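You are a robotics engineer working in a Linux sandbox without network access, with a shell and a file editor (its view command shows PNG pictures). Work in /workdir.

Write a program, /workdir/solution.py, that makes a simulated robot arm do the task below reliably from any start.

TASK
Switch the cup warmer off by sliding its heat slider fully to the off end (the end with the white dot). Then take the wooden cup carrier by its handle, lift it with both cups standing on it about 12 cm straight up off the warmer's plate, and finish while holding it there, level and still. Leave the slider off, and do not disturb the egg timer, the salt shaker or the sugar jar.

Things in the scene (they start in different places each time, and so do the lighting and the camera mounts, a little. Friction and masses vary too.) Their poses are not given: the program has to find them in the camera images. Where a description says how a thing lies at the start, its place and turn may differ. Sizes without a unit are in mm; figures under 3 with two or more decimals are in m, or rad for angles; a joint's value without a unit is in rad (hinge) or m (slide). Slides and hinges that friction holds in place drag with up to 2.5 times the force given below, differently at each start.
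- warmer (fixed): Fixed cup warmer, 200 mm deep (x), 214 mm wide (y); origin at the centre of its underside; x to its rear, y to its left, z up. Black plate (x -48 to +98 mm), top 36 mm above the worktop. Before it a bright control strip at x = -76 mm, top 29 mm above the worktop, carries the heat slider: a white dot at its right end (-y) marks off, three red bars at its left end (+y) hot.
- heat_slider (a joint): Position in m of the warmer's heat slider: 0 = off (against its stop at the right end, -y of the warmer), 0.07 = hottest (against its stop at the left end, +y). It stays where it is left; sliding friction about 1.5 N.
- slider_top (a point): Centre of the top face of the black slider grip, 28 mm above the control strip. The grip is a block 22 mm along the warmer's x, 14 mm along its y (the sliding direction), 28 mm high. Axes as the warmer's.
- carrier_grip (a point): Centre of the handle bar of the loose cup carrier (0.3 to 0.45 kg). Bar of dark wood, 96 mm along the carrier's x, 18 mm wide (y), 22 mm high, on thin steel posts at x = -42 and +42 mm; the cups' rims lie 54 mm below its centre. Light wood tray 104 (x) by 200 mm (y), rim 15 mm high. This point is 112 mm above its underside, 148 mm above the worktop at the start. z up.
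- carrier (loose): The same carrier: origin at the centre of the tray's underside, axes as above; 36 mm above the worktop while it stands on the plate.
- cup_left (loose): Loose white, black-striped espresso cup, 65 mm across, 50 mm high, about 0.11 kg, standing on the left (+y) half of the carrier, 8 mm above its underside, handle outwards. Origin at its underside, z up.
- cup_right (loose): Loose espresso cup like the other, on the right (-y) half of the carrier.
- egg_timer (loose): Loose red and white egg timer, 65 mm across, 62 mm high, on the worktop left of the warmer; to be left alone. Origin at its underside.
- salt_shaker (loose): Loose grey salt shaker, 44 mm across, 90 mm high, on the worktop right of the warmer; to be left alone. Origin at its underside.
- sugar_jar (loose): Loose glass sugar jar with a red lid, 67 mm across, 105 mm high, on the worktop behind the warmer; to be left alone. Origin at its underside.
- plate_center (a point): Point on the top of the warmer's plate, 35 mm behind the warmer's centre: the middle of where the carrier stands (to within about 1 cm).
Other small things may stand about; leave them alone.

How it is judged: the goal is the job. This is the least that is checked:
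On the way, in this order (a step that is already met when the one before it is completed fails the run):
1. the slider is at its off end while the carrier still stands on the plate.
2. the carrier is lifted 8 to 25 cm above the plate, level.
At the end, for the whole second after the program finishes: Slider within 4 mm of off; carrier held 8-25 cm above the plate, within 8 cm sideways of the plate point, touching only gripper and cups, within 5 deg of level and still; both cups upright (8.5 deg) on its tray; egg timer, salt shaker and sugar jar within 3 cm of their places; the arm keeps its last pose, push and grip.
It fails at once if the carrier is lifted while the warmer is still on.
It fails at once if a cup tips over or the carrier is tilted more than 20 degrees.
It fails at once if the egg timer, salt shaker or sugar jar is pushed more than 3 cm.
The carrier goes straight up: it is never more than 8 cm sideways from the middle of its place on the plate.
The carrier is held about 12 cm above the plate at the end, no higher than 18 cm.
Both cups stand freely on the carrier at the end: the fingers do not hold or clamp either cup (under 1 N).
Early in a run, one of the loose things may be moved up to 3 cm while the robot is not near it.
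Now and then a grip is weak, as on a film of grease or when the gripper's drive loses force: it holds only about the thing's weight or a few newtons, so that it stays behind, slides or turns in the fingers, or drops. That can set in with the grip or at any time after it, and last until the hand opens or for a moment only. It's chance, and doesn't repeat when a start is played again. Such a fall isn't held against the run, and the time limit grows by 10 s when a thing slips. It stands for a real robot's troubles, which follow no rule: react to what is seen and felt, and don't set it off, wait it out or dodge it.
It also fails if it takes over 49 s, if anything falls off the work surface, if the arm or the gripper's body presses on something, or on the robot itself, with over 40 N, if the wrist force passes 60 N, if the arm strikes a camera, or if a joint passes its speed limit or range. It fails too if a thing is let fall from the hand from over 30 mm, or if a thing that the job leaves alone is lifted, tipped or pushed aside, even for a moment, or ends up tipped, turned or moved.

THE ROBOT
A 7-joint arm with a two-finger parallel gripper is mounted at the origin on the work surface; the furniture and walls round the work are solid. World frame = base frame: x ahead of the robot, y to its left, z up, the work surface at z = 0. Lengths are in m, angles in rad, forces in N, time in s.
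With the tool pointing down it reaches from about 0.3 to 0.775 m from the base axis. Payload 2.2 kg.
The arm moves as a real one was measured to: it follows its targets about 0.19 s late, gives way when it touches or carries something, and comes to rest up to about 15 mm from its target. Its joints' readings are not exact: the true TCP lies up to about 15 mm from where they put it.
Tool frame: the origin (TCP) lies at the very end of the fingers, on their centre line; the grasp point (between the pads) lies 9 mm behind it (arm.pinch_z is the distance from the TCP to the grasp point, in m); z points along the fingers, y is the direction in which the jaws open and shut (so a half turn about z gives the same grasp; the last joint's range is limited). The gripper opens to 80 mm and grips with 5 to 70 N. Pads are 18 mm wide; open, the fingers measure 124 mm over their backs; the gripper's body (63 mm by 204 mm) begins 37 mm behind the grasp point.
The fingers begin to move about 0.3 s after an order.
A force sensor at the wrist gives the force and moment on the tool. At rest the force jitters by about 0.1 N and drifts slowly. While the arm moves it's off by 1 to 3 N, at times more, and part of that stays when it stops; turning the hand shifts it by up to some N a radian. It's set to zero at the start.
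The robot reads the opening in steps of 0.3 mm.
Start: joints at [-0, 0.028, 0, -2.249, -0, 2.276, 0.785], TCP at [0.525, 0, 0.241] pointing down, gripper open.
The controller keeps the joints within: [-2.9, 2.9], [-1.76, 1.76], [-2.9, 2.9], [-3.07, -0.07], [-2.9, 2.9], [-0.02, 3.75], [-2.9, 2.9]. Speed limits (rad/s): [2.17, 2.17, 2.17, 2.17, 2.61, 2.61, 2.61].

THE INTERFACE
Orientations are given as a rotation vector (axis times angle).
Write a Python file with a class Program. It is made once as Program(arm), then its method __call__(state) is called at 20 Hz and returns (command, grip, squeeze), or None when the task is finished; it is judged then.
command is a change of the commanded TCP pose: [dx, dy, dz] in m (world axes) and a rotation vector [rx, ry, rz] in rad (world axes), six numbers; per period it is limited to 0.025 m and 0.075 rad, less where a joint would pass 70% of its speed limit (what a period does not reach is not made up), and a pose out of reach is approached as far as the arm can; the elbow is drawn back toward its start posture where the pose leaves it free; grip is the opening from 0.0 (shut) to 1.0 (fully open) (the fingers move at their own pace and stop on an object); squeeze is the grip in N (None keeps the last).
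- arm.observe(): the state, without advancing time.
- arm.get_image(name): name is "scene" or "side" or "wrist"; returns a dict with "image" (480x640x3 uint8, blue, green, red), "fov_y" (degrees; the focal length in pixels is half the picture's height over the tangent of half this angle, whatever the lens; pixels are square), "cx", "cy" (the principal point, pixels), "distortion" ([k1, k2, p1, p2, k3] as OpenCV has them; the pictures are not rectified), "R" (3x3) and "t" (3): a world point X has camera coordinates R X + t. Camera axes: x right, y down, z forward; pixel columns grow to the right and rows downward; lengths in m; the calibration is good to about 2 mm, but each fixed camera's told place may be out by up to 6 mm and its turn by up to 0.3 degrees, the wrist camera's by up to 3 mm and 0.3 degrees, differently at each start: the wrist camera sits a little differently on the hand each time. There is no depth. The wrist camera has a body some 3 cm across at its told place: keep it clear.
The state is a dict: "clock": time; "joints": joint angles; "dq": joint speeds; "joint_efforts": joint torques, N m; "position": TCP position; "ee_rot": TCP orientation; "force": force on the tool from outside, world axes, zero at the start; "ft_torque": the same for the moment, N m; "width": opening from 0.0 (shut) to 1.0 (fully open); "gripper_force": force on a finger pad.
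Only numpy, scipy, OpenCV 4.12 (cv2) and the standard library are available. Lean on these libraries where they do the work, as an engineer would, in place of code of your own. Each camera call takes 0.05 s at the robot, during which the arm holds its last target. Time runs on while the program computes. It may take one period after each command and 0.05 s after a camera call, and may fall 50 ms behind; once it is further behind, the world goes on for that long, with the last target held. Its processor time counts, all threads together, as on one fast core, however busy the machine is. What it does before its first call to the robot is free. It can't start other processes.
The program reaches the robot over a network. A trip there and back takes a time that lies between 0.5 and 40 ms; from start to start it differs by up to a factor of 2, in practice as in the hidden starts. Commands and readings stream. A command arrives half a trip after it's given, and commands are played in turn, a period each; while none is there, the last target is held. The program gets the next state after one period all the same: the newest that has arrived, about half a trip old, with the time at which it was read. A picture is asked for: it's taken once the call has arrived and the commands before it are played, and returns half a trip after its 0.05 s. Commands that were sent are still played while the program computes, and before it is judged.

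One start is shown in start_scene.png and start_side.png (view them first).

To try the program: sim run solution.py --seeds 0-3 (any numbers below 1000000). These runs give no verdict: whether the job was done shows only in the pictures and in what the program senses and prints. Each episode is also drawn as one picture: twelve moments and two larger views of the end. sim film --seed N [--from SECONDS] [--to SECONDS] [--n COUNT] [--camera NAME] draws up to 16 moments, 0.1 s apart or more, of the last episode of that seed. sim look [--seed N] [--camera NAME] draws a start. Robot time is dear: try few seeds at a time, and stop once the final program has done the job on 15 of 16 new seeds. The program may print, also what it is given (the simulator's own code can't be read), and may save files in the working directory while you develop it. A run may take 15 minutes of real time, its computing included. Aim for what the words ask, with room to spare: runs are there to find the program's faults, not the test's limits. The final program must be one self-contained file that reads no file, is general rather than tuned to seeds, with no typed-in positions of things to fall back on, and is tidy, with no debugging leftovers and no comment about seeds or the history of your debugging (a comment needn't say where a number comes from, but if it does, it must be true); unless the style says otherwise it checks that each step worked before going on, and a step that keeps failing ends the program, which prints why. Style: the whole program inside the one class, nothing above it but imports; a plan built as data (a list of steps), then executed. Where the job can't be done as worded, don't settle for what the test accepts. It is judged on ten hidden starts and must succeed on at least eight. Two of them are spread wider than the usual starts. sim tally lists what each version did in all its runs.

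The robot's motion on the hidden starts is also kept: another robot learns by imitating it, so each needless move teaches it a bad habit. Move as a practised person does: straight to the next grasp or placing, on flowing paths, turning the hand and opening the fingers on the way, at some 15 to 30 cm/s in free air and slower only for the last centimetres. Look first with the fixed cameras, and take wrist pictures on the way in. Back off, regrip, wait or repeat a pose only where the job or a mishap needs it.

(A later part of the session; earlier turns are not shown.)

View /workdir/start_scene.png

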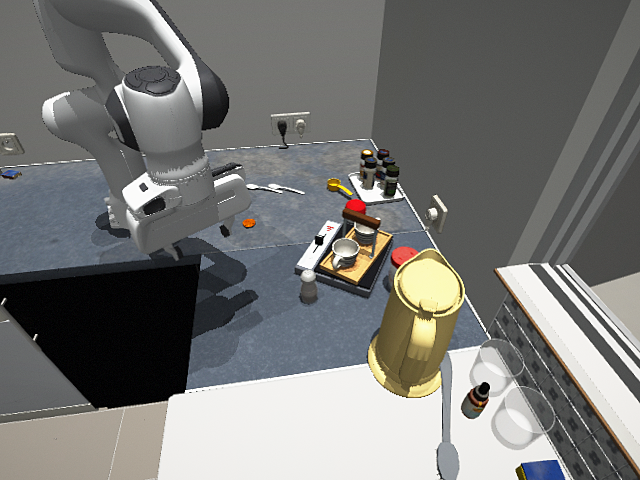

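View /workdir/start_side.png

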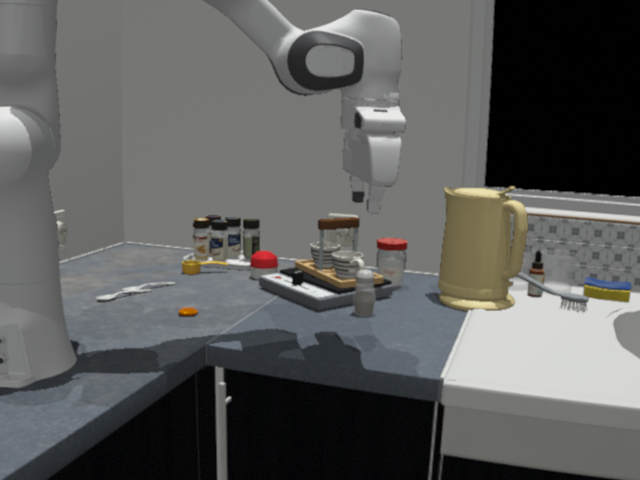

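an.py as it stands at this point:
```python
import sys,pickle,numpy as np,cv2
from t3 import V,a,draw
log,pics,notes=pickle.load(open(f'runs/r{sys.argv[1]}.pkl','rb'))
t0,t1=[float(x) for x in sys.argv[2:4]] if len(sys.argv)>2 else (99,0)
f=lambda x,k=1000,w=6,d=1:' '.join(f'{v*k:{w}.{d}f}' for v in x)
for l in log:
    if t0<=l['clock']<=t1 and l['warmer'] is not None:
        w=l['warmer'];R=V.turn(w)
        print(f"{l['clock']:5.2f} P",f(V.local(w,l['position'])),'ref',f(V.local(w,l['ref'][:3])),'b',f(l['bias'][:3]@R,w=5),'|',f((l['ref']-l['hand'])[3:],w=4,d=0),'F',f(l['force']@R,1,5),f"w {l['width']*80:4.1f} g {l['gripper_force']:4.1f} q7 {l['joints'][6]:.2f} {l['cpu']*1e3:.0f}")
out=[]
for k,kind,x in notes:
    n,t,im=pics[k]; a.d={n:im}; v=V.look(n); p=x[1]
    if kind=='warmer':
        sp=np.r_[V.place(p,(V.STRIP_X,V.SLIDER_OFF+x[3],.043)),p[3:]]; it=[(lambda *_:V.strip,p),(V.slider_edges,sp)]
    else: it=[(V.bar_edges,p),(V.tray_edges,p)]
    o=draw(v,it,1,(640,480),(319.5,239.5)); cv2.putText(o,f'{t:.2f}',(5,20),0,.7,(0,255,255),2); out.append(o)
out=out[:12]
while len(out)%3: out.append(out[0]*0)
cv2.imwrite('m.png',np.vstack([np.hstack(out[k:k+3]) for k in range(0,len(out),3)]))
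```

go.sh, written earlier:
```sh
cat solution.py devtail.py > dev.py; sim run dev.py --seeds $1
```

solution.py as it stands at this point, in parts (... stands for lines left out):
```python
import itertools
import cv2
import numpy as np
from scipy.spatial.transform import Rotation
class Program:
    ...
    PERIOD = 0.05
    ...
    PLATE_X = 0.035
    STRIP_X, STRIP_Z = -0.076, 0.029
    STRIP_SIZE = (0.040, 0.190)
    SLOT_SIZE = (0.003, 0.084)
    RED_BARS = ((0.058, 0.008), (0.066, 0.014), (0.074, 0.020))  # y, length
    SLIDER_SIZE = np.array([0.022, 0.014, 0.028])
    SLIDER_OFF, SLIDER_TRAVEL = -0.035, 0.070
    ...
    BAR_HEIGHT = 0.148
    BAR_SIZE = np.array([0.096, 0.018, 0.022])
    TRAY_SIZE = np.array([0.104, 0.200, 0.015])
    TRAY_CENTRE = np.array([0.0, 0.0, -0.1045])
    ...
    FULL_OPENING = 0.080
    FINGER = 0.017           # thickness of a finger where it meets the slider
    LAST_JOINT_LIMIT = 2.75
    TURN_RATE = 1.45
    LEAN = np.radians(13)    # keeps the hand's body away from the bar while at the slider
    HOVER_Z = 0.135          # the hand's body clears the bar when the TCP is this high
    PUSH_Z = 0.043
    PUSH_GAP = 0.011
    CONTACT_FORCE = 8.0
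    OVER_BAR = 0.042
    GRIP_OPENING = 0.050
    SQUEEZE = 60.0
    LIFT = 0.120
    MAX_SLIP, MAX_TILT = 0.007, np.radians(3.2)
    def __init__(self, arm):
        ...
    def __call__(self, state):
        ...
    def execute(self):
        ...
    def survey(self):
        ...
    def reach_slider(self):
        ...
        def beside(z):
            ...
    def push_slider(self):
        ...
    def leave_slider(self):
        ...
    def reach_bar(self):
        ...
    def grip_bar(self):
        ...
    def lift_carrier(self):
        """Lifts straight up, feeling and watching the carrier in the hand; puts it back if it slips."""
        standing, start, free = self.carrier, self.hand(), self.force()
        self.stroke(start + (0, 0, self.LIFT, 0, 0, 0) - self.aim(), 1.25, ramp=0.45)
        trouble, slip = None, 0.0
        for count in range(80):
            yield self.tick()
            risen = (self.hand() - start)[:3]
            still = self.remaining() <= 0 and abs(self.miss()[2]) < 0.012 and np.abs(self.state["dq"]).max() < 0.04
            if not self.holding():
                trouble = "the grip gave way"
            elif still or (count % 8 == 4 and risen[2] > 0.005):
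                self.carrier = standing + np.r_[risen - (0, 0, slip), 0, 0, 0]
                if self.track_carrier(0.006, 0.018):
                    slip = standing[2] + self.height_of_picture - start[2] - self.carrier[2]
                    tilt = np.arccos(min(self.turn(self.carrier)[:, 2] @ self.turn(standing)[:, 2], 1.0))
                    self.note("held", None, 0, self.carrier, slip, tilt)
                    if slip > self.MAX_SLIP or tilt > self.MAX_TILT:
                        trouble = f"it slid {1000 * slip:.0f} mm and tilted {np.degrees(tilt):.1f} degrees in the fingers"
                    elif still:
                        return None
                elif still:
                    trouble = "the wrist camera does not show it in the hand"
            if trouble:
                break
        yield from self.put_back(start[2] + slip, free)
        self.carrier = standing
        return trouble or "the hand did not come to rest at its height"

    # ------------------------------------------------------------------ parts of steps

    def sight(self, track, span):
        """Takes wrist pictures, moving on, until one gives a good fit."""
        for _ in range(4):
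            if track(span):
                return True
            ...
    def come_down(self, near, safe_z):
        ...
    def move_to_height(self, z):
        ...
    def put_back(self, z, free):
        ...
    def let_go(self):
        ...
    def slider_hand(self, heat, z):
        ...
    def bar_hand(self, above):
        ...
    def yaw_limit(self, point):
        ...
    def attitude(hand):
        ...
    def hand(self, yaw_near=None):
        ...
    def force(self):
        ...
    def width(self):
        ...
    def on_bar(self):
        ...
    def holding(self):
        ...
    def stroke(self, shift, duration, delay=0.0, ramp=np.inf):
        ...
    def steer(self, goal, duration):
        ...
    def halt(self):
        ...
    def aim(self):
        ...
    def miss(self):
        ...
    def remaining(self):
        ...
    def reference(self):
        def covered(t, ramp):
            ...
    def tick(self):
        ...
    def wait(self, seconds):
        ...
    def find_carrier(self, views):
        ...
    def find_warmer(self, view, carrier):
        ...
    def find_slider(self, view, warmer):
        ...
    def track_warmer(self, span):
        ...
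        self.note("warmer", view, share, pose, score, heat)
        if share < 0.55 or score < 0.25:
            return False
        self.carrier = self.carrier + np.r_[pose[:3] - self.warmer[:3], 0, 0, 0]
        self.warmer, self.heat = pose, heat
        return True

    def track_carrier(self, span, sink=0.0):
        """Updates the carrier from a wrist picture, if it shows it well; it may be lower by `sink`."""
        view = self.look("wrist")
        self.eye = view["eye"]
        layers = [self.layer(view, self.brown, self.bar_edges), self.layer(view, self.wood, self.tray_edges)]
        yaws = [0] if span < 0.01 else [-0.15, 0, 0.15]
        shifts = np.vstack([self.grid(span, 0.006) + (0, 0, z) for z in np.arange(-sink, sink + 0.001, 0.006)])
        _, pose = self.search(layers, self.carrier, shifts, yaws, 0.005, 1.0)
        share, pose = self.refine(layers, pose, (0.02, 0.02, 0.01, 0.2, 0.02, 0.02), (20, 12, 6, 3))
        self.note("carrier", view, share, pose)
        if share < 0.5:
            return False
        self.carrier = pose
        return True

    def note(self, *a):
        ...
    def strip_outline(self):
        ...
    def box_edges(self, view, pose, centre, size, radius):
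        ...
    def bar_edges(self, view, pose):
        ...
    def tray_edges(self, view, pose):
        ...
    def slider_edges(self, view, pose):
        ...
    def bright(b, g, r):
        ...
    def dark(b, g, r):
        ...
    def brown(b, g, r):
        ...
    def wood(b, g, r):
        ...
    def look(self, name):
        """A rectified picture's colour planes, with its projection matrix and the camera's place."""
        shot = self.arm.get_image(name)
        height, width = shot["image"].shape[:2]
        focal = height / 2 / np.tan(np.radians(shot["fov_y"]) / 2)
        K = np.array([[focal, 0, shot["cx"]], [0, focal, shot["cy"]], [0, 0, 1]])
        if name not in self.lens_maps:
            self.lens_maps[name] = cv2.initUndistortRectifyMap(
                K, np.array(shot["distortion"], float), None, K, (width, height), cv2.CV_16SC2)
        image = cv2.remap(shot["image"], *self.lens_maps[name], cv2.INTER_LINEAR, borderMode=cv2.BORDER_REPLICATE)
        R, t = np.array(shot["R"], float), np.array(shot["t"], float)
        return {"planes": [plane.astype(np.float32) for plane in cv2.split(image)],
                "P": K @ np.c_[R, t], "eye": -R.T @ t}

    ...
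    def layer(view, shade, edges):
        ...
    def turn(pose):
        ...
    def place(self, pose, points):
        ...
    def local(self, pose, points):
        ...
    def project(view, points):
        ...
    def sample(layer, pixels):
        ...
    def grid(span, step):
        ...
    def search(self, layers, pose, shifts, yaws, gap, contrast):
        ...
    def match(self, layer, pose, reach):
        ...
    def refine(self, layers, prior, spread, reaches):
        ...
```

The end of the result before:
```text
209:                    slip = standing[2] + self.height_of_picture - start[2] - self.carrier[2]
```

```bash
cd /workdir; python3 - <<'E'
s=open('solution.py').read()
def between(a,b,new):
    global s
    i=s.index(a); j=s.index(b,i); s=s[:i]+new+s[j:]
def rep(a,b):
    global s
    assert s.count(a)==1,a; s=s.replace(a,b)
between("        standing, start, free =","    # ------------------------------------------------------------------ parts of steps",'''        first = self.look("wrist")
        seen = self.fit_carrier(first, self.carrier, 0.006)
        self.carrier = self.carrier if seen is None else seen
        start, free = self.hand(), self.force()
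        self.stroke(start + (0, 0, self.LIFT, 0, 0, 0) - self.aim(), 1.25, ramp=0.45)
        trouble, slip = None, 0.0
        for count in range(80):
            yield self.tick()
            still = self.remaining() <= 0 and abs(self.miss()[2]) < 0.012 and np.abs(self.state["dq"]).max() < 0.04
            if not self.holding():
                trouble = "the grip gave way"
            elif still or (count % 8 == 3 and self.hand()[2] > start[2] + 0.005):
                found = self.slip_since(first)
                if found is None:
                    trouble = "the wrist camera does not show it in the hand"
                else:
                    slip, tilt = found
                    if slip > self.MAX_SLIP or tilt > self.MAX_TILT:
                        trouble = f"it slid {1000 * slip:.0f} mm and tilted {np.degrees(tilt):.1f} degrees in the fingers"
                    elif still:
                        return None
            if trouble:
                break
        yield from self.put_back(start[2] + slip, free)
        return trouble or "the hand did not come to rest at its height"

''')
between("    def track_carrier","    def note",'''    def track_carrier(self, span):
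        """Updates the standing carrier from a wrist picture, if it shows it well."""
        pose = self.fit_carrier(self.look("wrist"), self.carrier, span)
        if pose is not None:
            self.carrier = pose
        return pose is not None

    def slip_since(self, first):
        """How far the carrier has sunk in the fingers and tilted since the view `first`; None if unseen."""
        view = self.look("wrist")
        held = view["eye"] + view["R"].T @ first["R"] @ (self.carrier[:3] - first["eye"])
        pose = self.fit_carrier(view, np.r_[held, self.carrier[3:]], 0.012, (0.0, 0.006, 0.012, 0.018))
        if pose is None:
            return None
        print('slip', held[2] - pose[2], np.degrees(np.arccos(min(self.turn(pose)[:, 2] @ self.turn(self.carrier)[:, 2], 1.0)))) #DBG
        return held[2] - pose[2], np.arccos(min(self.turn(pose)[:, 2] @ self.turn(self.carrier)[:, 2], 1.0))

    def fit_carrier(self, view, guess, span, sinks=(0.0,)):
        layers = [self.layer(view, self.brown, self.bar_edges), self.layer(view, self.wood, self.tray_edges)]
        shifts = np.vstack([self.grid(span, 0.006) - (0, 0, sink) for sink in sinks])
        _, pose = self.search(layers, guess, shifts, [0] if span < 0.02 else [-0.15, 0, 0.15], 0.005, 1.0)
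        share, pose = self.refine(layers, pose, (0.02, 0.02, 0.01, 0.2, 0.03, 0.03), (20, 12, 6, 3))
        self.note("carrier", view, share, pose)
        return pose if share > 0.5 else None

''')
rep('''"P": K @ np.c_[R, t], "eye"''','''"P": K @ np.c_[R, t], "R": R, "eye"''')
open('solution.py','w').write(s)
E
sh go.sh 0-3
```

```text
seed 0: ran (10.97 s)
  peaks (forces smoothed over 0.04 s; joint_speed as a share of its limit): {'wrist_N': 11.9, 'joint_speed': 0.52}
  printed:
    2.42 warmer 0.8478 [ 0.5445  0.2919  0.0095  0.1738  0.0045 -0.0042] 0.5254 0.0585
    2.89 warmer 0.8478 [ 0.5442  0.292   0.0088  0.1743  0.0029 -0.0047] 0.5488 0.0585
    5.71 warmer 0.8587 [ 0.5437  0.2899  0.0074  0.1729  0.0072 -0.0047] 0.2199 0.001
    5.93 warmer 0.8587 [ 0.5451  0.2881  0.0081  0.1717  0.006  -0.0022] 0.4591 0.0015
    6.25 carrier 0.7586 [ 0.5838  0.3004  0.1538  0.2344 -0.0135 -0.0236]
    6.77 carrier 0.75 [ 0.5839  0.2987  0.153   0.2333 -0.0155 -0.0277]
    7.88 carrier 0.6552 [ 0.5834  0.2986  0.1527  0.2321 -0.0149 -0.0264]
    8.55 carrier 0.6638 [ 0.5826  0.2976  0.1637  0.2299 -0.0049 -0.0229]
    slip 0.00016438686192107865 0.6081033873997546
    9.02 carrier 0.6552 [ 0.582   0.2975  0.2323  0.2262 -0.0109 -0.0234]
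    slip 0.00020062749844190764 0.2925962357877925
    9.48 carrier 0.6638 [ 0.5837  0.2984  0.2641  0.2239 -0.0158 -0.022 ]
    slip 0.0002159393950911248 0.2511537397698618
    9.60 carrier 0.6552 [ 0.5828  0.2981  0.264   0.2241 -0.0134 -0.0232]
    slip 0.0001694833924110184 0.2018905876078701
    The slider is off and the carrier is held level above the plate.
    run 2 end 9.6
seed 1: ran (10.85 s)
  peaks (forces smoothed over 0.04 s; joint_speed as a share of its limit): {'wrist_N': 11.68, 'joint_speed': 0.51}
  printed:
    2.73 warmer 0.8587 [ 0.4257  0.2788  0.0063  0.6405  0.0107 -0.0073] 0.3827 0.0375
    3.19 warmer 0.837 [ 0.426   0.2796  0.0057  0.6417  0.0146 -0.0064] 0.3927 0.0375
    5.65 warmer 0.8696 [ 0.4267  0.2778  0.0052  0.6432  0.0175 -0.0019] 0.2128 0.0025
    5.87 warmer 0.8587 [ 0.4279  0.2763  0.0062  0.6414  0.0183 -0.0029] 0.26 0.002
    6.18 carrier 0.7672 [ 0.4552  0.2957  0.1523  0.6078 -0.0073 -0.0201]
    6.70 carrier 0.8103 [ 0.4562  0.2941  0.152   0.6076 -0.0078 -0.0224]
    7.77 carrier 0.6897 [ 0.4579  0.2913  0.1518  0.6104 -0.007  -0.0217]
    8.43 carrier 0.681 [ 0.4566  0.2887  0.1621  0.6055  0.0079 -0.0209]
    slip -7.6945491463698e-05 0.8583261827578945
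    8.90 carrier 0.681 [ 0.4562  0.2897  0.2315  0.6023 -0.0001 -0.0238]
    slip -5.465956520844806e-06 0.4228949751883921
    9.37 carrier 0.681 [ 0.4579  0.2908  0.2626  0.6042 -0.0071 -0.0232]
    slip 4.753127253265266e-05 0.08993442758402918
    9.47 carrier 0.681 [ 0.4571  0.2907  0.2626  0.6045 -0.0042 -0.0232]
    slip 1.5005770446052669e-05 0.18963156578384646
    The slider is off and the carrier is held level above the plate.
    run 3 end 9.47
seed 2: ran (10.72 s)
  peaks (forces smoothed over 0.04 s; joint_speed as a share of its limit): {'wrist_N': 11.82, 'joint_speed': 0.5}
  printed:
    2.42 warmer 0.8804 [ 0.5221  0.2235  0.0059  0.2087  0.0072 -0.0091] 0.5131 0.035
    2.89 warmer 0.8478 [ 0.5215  0.2235  0.0051  0.2033  0.0093 -0.0102] 0.5645 0.0355
    5.46 warmer 0.8587 [ 0.521   0.2223  0.0059  0.2019  0.0166 -0.0109] 0.2132 0.0025
    5.67 warmer 0.8913 [ 0.5221  0.2206  0.0059  0.2021  0.0178 -0.0094] 0.4914 0.0015
    5.99 carrier 0.7845 [ 0.559   0.2313  0.1525  0.0682 -0.0062 -0.0136]
    6.51 carrier 0.819 [ 0.5585  0.2292  0.1517  0.068  -0.0142 -0.0169]
    7.62 carrier 0.681 [ 0.558   0.2286  0.1516  0.0669 -0.0138 -0.0157]
    8.29 carrier 0.681 [ 0.5578  0.2282  0.1637  0.0655 -0.0077 -0.0131]
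    slip 8.226950962883506e-05 0.38277918653800563
    8.76 carrier 0.6897 [ 0.5562  0.2271  0.2312  0.0648 -0.013  -0.0137]
    slip 8.17834728254474e-05 0.12205016722562716
    9.22 carrier 0.681 [ 0.5583  0.2278  0.2646  0.0652 -0.0181 -0.0128]
    slip 0.00016055780583817958 0.28960606630607655
    9.34 carrier 0.6897 [ 0.5575  0.2274  0.2643  0.0649 -0.0139 -0.0144]
    slip 0.00017395771941286498 0.07537789217554768
    The slider is off and the carrier is held level above the plate.
    run 4 end 9.34
seed 3: ran (10.68 s)
  peaks (forces smoothed over 0.04 s; joint_speed as a share of its limit): {'wrist_N': 11.81, 'joint_speed': 0.5}
  printed:
    2.57 warmer 0.8587 [ 0.4521  0.2528  0.007   0.4538  0.009  -0.007 ] 0.4386 0.0325
    3.03 warmer 0.8696 [ 0.4515  0.2526  0.0063  0.4553  0.0112 -0.0064] 0.4677 0.0325
    5.50 warmer 0.8587 [ 0.4518  0.2513  0.0058  0.4569  0.0153 -0.0021] 0.2013 0.0015
    5.71 warmer 0.8696 [ 0.4528  0.2497  0.0066  0.4546  0.0174 -0.0037] 0.3291 0.002
    6.03 carrier 0.819 [ 0.4807  0.2625  0.153   0.3481 -0.0105 -0.0182]
    6.54 carrier 0.7759 [ 0.4816  0.2612  0.1526  0.3483 -0.0098 -0.0211]
    7.60 carrier 0.6552 [ 0.4812  0.2607  0.1523  0.3496 -0.011  -0.0204]
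    8.27 carrier 0.6638 [ 0.4805  0.2584  0.1641  0.3482  0.0044 -0.0212]
    slip -3.317700583926886e-06 0.8846969898659601
    8.73 carrier 0.6724 [ 0.479   0.2591  0.2318  0.3459 -0.0025 -0.0216]
    slip -8.027570584961952e-06 0.49346903045544266
    9.19 carrier 0.6638 [ 0.4814  0.2604  0.265   0.343  -0.011  -0.0197]
    slip 1.5574465662526737e-05 0.035139524989526244
    9.31 carrier 0.6724 [ 0.4806  0.2603  0.2647  0.3435 -0.0073 -0.0206]
    slip 1.4284506730077862e-05 0.21759123549328505
    The slider is off and the carrier is held level above the plate.
    run 1 end 9.31
seed 0 drawn, picture: /workdir/pics/film_17_0.png
seed 1 drawn, picture: /workdir/pics/film_17_1.png
seed 2 drawn, picture: /workdir/pics/film_17_2.png
seed 3 drawn, picture: /workdir/pics/film_17_3.png
4 run
```

View /workdir/pics/film_17_0.png

```bash
cd /workdir; python3 an.py 2 2.3 13 | awk 'NR%2==0'
```

View /workdir/m.png

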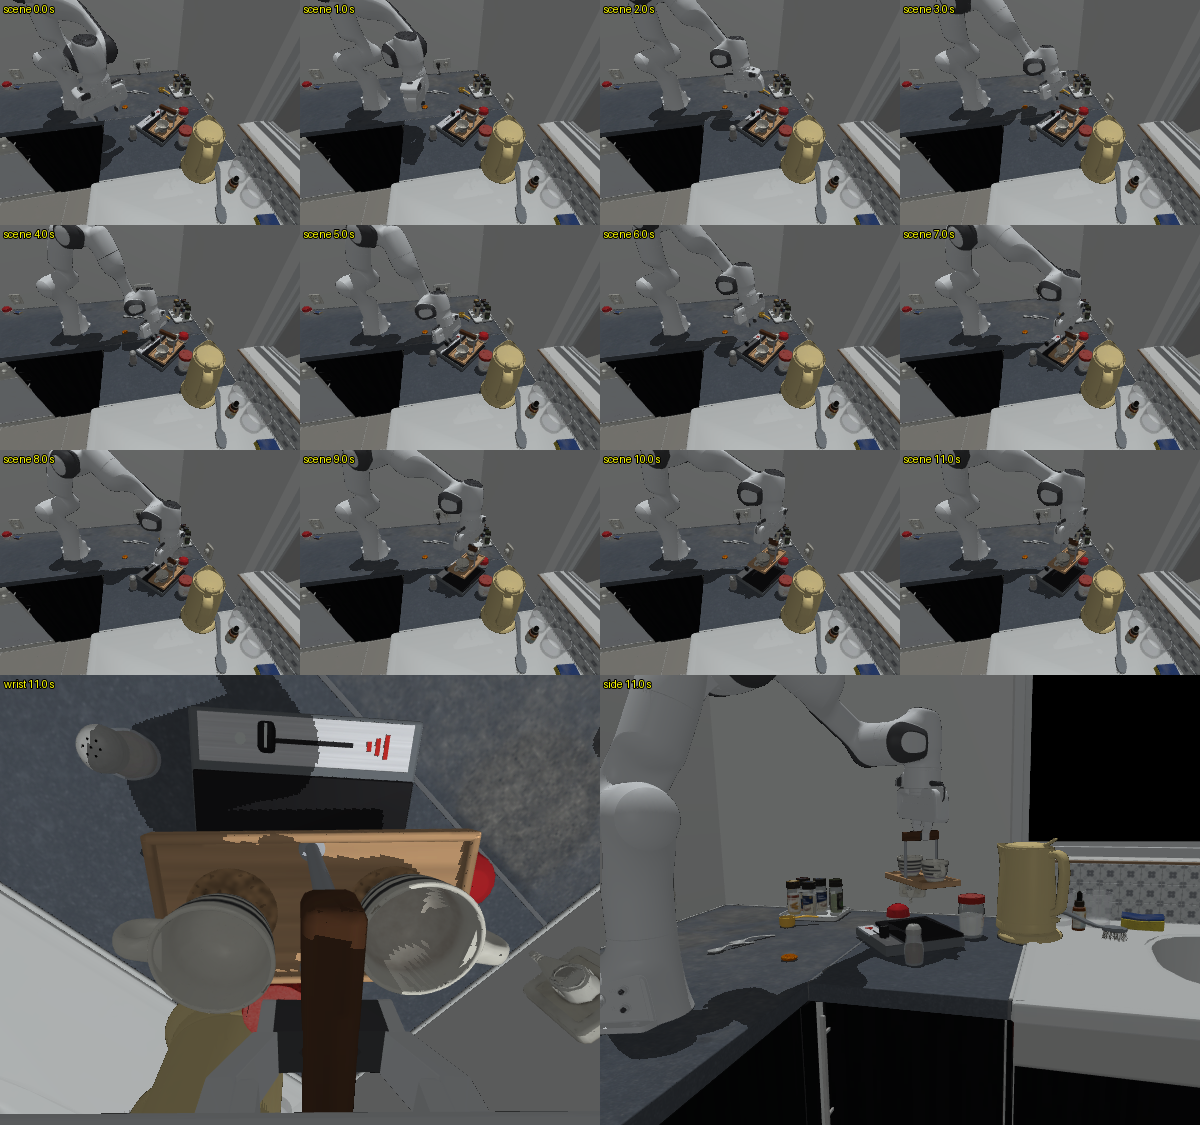

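```text
 2.38 P  -73.9   31.1  162.8 ref  -74.0   58.6  145.9 b   0.1  -0.7  -0.7 |  398    7  -13 F  -1.9  -2.2  -0.2 w  0.5 g  0.0 q7 -1.06 2
 2.54 P  -89.8   60.6  141.5 ref  -87.0   68.7  131.7 b   0.2  -0.7  -0.7 |  287    4   -8 F  -2.4  -1.4  -0.4 w  0.5 g  0.0 q7 -1.22 0
 2.64 P  -91.1   66.3  136.0 ref  -83.4   65.9  125.6 b   0.4  -0.8  -0.6 |  252    3   -9 F  -1.3  -1.5  -0.8 w  0.5 g  0.0 q7 -1.29 0
 2.74 P  -90.3   66.5  133.3 ref  -78.2   61.8  115.3 b   0.6  -0.9  -0.5 |  158    4   -7 F  -1.1  -1.5  -1.1 w  0.5 g  0.0 q7 -1.38 1
 2.84 P  -86.8   63.5  131.6 ref  -74.7   59.0   98.9 b   0.8  -0.8  -0.6 |   83    4   -2 F  -1.2  -2.3   0.3 w  0.5 g  0.0 q7 -1.46 1
 3.01 P  -78.2   55.5  120.2 ref  -73.6   58.3   79.6 b   0.9  -0.5  -1.0 |   37    2    6 F  -1.2  -3.3   0.7 w  0.5 g  0.0 q7 -1.50 3
 3.11 P  -76.0   52.9  106.0 ref  -73.8   58.4   61.4 b   0.8  -0.1  -1.3 |   28    1    2 F   0.2  -2.3   0.3 w  0.5 g  0.0 q7 -1.50 2
 3.21 P  -76.2   53.8   89.1 ref  -74.0   58.5   49.1 b   0.9   0.3  -1.4 |   14    0   -4 F  -0.9  -3.2  -0.1 w  0.5 g  0.0 q7 -1.50 2
 3.31 P  -77.5   56.8   71.1 ref  -74.0   58.5   43.8 b   1.1   0.5  -1.4 |    6   -1   -7 F  -0.4  -3.0  -0.8 w  0.5 g  0.0 q7 -1.48 3
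 3.41 P  -78.1   58.8   55.7 ref  -74.0   58.5   43.0 b   1.3   0.5  -1.1 |    1   -0   -8 F  -1.7  -2.2  -0.9 w  0.5 g  0.0 q7 -1.46 0
 3.51 P  -76.9   58.3   46.4 ref  -74.0   57.8   43.0 b   1.5   0.5  -0.7 |   -0    2   -7 F  -0.7  -2.0  -1.7 w  0.5 g  0.0 q7 -1.46 0
 3.61 P  -74.1   56.4   44.4 ref  -74.0   53.5   43.0 b   1.5   0.6  -0.5 |    2    5   -4 F  -0.9  -2.3  -1.6 w  0.5 g  0.0 q7 -1.46 3
 3.71 P  -71.4   55.2   45.6 ref  -74.0   44.7   43.0 b   1.4   0.7  -0.5 |    4    4    2 F  -0.5  -2.6  -0.2 w  0.5 g  0.0 q7 -1.46 0
 3.81 P  -70.4   54.1   45.8 ref  -74.0   33.8   43.0 b   1.2   0.7  -0.5 |    6    3    5 F  -0.7  -2.2  -0.4 w  0.5 g  0.0 q7 -1.46 2
 3.91 P  -70.8   50.3   44.3 ref  -74.0   22.8   43.0 b   1.0   0.6  -0.6 |    7    5    5 F  -0.3  -1.5  -0.2 w  0.5 g  0.0 q7 -1.46 1
 4.01 P  -71.6   42.4   41.5 ref  -74.0   11.8   43.0 b   0.8   0.4  -0.5 |    5    5    5 F  -1.3   0.3   2.5 w  0.5 g  1.3 q7 -1.48 3
 4.11 P  -71.2   33.4   40.2 ref  -74.0    1.0   43.0 b   0.7   0.2  -0.4 |    4   -0    5 F  -1.8  -0.1   2.4 w  0.5 g  1.3 q7 -1.50 1
 4.21 P  -71.2   21.8   39.9 ref  -74.0   -7.3   43.0 b   0.5  -0.0  -0.2 |    4    1    2 F  -2.0  -0.3   1.2 w  0.5 g  1.2 q7 -1.53 2
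 4.31 P  -71.6    8.9   39.9 ref  -74.0  -12.3   43.0 b   0.4  -0.1  -0.0 |    4    5   -1 F  -1.5  -0.5  -1.4 w  0.5 g  0.9 q7 -1.56 3
 4.41 P  -71.8   -1.7   39.8 ref  -74.0  -15.2   43.0 b   0.2   0.0   0.2 |    5    6   -1 F  -1.8  -0.5  -0.7 w  0.5 g  0.9 q7 -1.58 1
 4.51 P  -72.1   -7.5   39.9 ref  -74.0  -17.7   43.0 b   0.1   0.1   0.4 |    5    3    1 F  -0.7  -1.3  -1.3 w  0.5 g  0.8 q7 -1.60 1
 4.61 P  -72.2   -9.5   40.1 ref  -74.0  -20.2   43.0 b   0.0   0.1   0.5 |    5    1    2 F  -0.7  -0.6  -1.0 w  0.5 g  0.8 q7 -1.61 3
 4.71 P  -72.2  -10.6   40.4 ref  -74.0  -22.7   43.0 b  -0.1  -0.1   0.7 |    4    0    0 F  -1.0  -0.3  -0.9 w  0.5 g  0.8 q7 -1.62 3
 4.81 P  -72.3  -11.6   40.5 ref  -74.0  -25.2   43.0 b  -0.2  -0.5   0.9 |    2   -2    0 F  -0.3   3.2  -2.5 w  0.5 g  2.4 q7 -1.63 2
 4.91 P  -72.3  -11.7   40.5 ref  -74.0  -27.7   43.0 b  -0.3  -1.0   1.0 |   -1   -7    2 F  -0.2   5.0  -2.2 w  0.5 g  3.4 q7 -1.64 2
 5.01 P  -72.3  -11.8   40.6 ref  -74.0  -20.1   44.4 b   1.2  -0.1  -1.0 |   -3  -11    3 F  -0.1   7.9  -2.9 w  0.5 g  4.7 q7 -1.65 2
 5.11 P  -72.3  -11.9   40.6 ref  -74.0   -4.3   53.2 b   1.1  -0.7  -0.8 |   -6  -13    3 F  -0.8   9.1  -2.6 w  0.5 g  5.4 q7 -1.66 0
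 5.21 P  -72.4  -11.3   40.8 ref  -74.1   -3.1   71.2 b   1.0  -1.2  -0.6 |   -5  -12    3 F  -0.1   2.3  -3.1 w  0.5 g  2.0 q7 -1.66 2
 5.31 P  -71.5  -11.3   43.4 ref  -74.1   -3.2   93.5 b   0.9  -1.4  -0.1 |   -1   -8    6 F  -0.9  -2.7  -2.1 w  0.5 g  0.0 q7 -1.66 0
 5.41 P  -69.3  -11.8   53.8 ref  -74.1   -3.3  115.9 b   0.6  -1.2   0.5 |    3   -0    7 F  -1.2  -2.4  -2.5 w  0.5 g  0.0 q7 -1.68 0
 5.51 P  -66.5   -9.1   74.6 ref  -71.5   -3.3  138.3 b   0.2  -1.0   1.1 |    8    3   13 F  -1.0  -3.6  -1.0 w  0.5 g  0.0 q7 -1.70 0
 5.61 P  -65.0   -2.5  102.0 ref  -62.4   -2.9  159.3 b  -0.3  -1.0   1.2 |   13   -2   33 F  -0.4  -1.8  -0.0 w  1.5 g  0.0 q7 -1.73 1
 5.71 P  -65.7    2.4  129.3 ref  -45.6   -2.1  173.0 b  -0.7  -1.4   0.9 |   18  -10   62 F  -0.4  -2.3   1.3 w  9.6 g  0.0 q7 -1.76 44
 5.88 P  -64.4   -4.3  161.7 ref  -23.2   -0.9  177.5 b  -0.4  -1.4   0.3 |   22  -11   83 F  -0.9  -3.0   2.0 w 26.9 g  0.0 q7 -1.84 0
 6.05 P  -50.4   -7.8  173.9 ref   -0.3    4.8  178.6 b   0.1  -1.0  -0.1 |   25   -6   92 F  -1.5  -3.2   0.2 w 43.2 g  0.0 q7 -1.91 2
 6.15 P  -34.1   -6.1  178.0 ref   19.8    5.9  178.7 b   0.5  -0.4  -0.4 |   29   -9  109 F  -1.3  -2.9   0.5 w 49.0 g  0.0 q7 -1.95 0
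 6.25 P  -17.2   -0.9  180.1 ref   32.8    6.7  178.8 b   0.9  -0.0  -0.7 |   27   -8   98 F  -1.8  -2.6   0.1 w 49.8 g  0.0 q7 -1.98 76
 6.42 P   13.9    6.7  182.7 ref   38.4    6.5  178.0 b   0.9  -0.1  -1.0 |   22   -2   51 F  -0.3  -1.5   0.1 w 50.0 g  0.0 q7 -2.02 0
 6.52 P   27.3    6.8  179.9 ref   39.2    5.6  173.2 b   0.8  -0.1  -1.2 |   26   -2   40 F  -0.1  -2.1   0.1 w 50.0 g  0.0 q7 -2.04 0
 6.62 P   33.4    3.2  174.4 ref   39.3    5.1  163.4 b   0.6  -0.0  -1.1 |   24   -2   32 F  -0.1  -2.2  -0.3 w 50.0 g  0.0 q7 -2.06 2
 6.72 P   33.8   -0.1  169.7 ref   39.3    5.1  151.3 b   0.6   0.3  -0.8 |   19    3   20 F  -0.5  -3.2  -0.3 w 50.0 g  0.0 q7 -2.07 1
 6.88 P   34.0    2.2  164.1 ref   39.4    4.8  141.1 b   0.8   0.6  -0.8 |   12    3   10 F  -0.6  -2.3   0.6 w 50.0 g  0.0 q7 -2.08 0
 6.98 P   34.5    4.3  158.7 ref   39.3    3.8  135.5 b   1.1   0.6  -1.0 |    9    4    4 F  -0.8  -2.0   0.6 w 50.0 g  0.0 q7 -2.08 0
 7.08 P   34.6    4.2  150.1 ref   39.3    3.5  134.4 b   1.3   0.7  -1.3 |    8    8   -4 F  -0.5  -2.2   0.5 w 50.0 g  0.0 q7 -2.08 0
 7.18 P   35.4    3.3  139.3 ref   39.3    3.5  134.4 b   1.6   0.7  -1.2 |    7    8   -6 F  -0.9  -1.9  -0.2 w 50.0 g  0.0 q7 -2.08 0
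 7.28 P   36.8    2.0  131.6 ref   39.3    3.5  134.4 b   1.7   0.8  -0.9 |    7    7   -3 F  -0.3  -2.6  -1.2 w 50.0 g  0.0 q7 -2.08 1
 7.38 P   37.4    1.4  130.3 ref   39.3    3.5  134.4 b   1.9   1.0  -0.5 |    7    7   -3 F  -1.0  -3.1  -0.6 w 50.0 g  0.0 q7 -2.08 3
 7.48 P   39.5    2.1  133.0 ref   39.3    3.5  134.4 b   1.9   1.1  -0.4 |    8    4    2 F  -0.4  -2.4  -0.3 w 50.0 g  0.0 q7 -2.08 0
 7.58 P   40.8    2.6  135.4 ref   39.3    3.5  134.4 b   1.8   1.2  -0.4 |    8    1    6 F  -0.1  -2.3   0.2 w 45.3 g  0.0 q7 -2.09 3
 7.68 P   40.8    2.7  135.6 ref   39.3    3.5  134.4 b   1.7   1.2  -0.4 |    8    0    6 F  -0.8  -2.4  -0.1 w 36.0 g  0.0 q7 -2.09 2
 7.78 P   40.5    2.6  135.3 ref   39.3    3.5  134.4 b   1.6   1.3  -0.5 |    8    1    5 F  -0.4  -2.2  -0.5 w 26.1 g  0.0 q7 -2.09 0
 7.88 P   40.0    2.9  134.9 ref   39.3    3.5  134.4 b   1.6   1.3  -0.5 |    8    0    4 F  -0.2  -4.0   1.9 w 17.6 g 59.9 q7 -2.09 46
 8.05 P   40.1    2.9  134.9 ref   39.3    3.5  136.3 b   1.5   1.3  -0.6 |    8    1    4 F  -0.7  -2.2   1.9 w 17.6 g 59.8 q7 -2.09 0
 8.15 P   40.1    2.9  134.9 ref   39.3    3.5  142.6 b   1.5   1.4  -0.6 |    7    1    4 F  -0.8  -2.1   2.2 w 17.6 g 59.8 q7 -2.09 1
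 8.25 P   40.1    2.9  135.0 ref   39.3    3.4  153.8 b   1.4   1.4  -0.5 |    6    1    4 F  -0.0  -2.1   0.5 w 17.6 g 59.8 q7 -2.09 0
 8.35 P   40.1    2.9  135.2 ref   39.3    3.3  168.3 b   1.4   1.5  -0.2 |    5    1    4 F  -0.6  -2.6  -3.6 w 17.6 g 59.8 q7 -2.09 0
 8.45 P   39.8    2.4  136.6 ref   39.3    3.2  183.3 b   1.3   1.5   0.4 |    5    2    1 F  -0.7  -2.3  -7.4 w 17.6 g 59.6 q7 -2.09 0
 8.55 P   38.9    2.0  144.0 ref   39.3    3.1  198.4 b   1.4   1.6   1.0 |    5    4   -5 F  -1.1  -2.7  -8.8 w 17.6 g 59.6 q7 -2.09 64
 8.72 P   40.7    2.5  172.6 ref   39.3    3.0  213.5 b   1.3   1.6   1.5 |    6    2   -1 F  -0.2  -2.7  -4.8 w 17.6 g 59.6 q7 -2.09 2
 8.82 P   41.4    3.0  188.7 ref   39.3    2.9  228.5 b   1.2   1.6   1.8 |    5   -1    5 F  -0.4  -1.9  -6.6 w 17.6 g 59.6 q7 -2.09 2
 8.92 P   40.0    2.7  201.9 ref   39.3    2.8  241.7 b   1.1   1.7   2.0 |    5   -0    4 F  -0.9  -2.4  -5.6 w 17.6 g 59.6 q7 -2.09 1
 9.02 P   38.0    1.9  213.0 ref   39.3    2.7  250.5 b   1.2   1.7   2.3 |    6    4   -2 F  -1.3  -2.6  -6.3 w 17.6 g 59.6 q7 -2.09 71
 9.18 P   38.8    1.4  231.2 ref   39.3    2.7  254.3 b   1.2   1.8   2.6 |    8    4   -2 F  -0.7  -2.7  -5.5 w 17.6 g 59.6 q7 -2.09 2
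 9.28 P   40.3    1.8  239.4 ref   39.3    2.7  254.9 b   1.2   1.9   2.9 |    8    1    3 F  -0.4  -2.6  -5.7 w 17.6 g 59.6 q7 -2.09 0
 9.38 P   40.7    2.2  244.6 ref   39.3    2.7  254.9 b   1.1   1.9   3.2 |    8   -0    5 F  -0.2  -2.3  -5.9 w 17.6 g 59.6 q7 -2.09 3
 9.48 P   39.6    2.3  246.5 ref   39.3    2.7  254.9 b   1.0   1.9   3.5 |    8    1    2 F  -0.6  -2.5  -6.0 w 17.6 g 59.6 q7 -2.09 70
```

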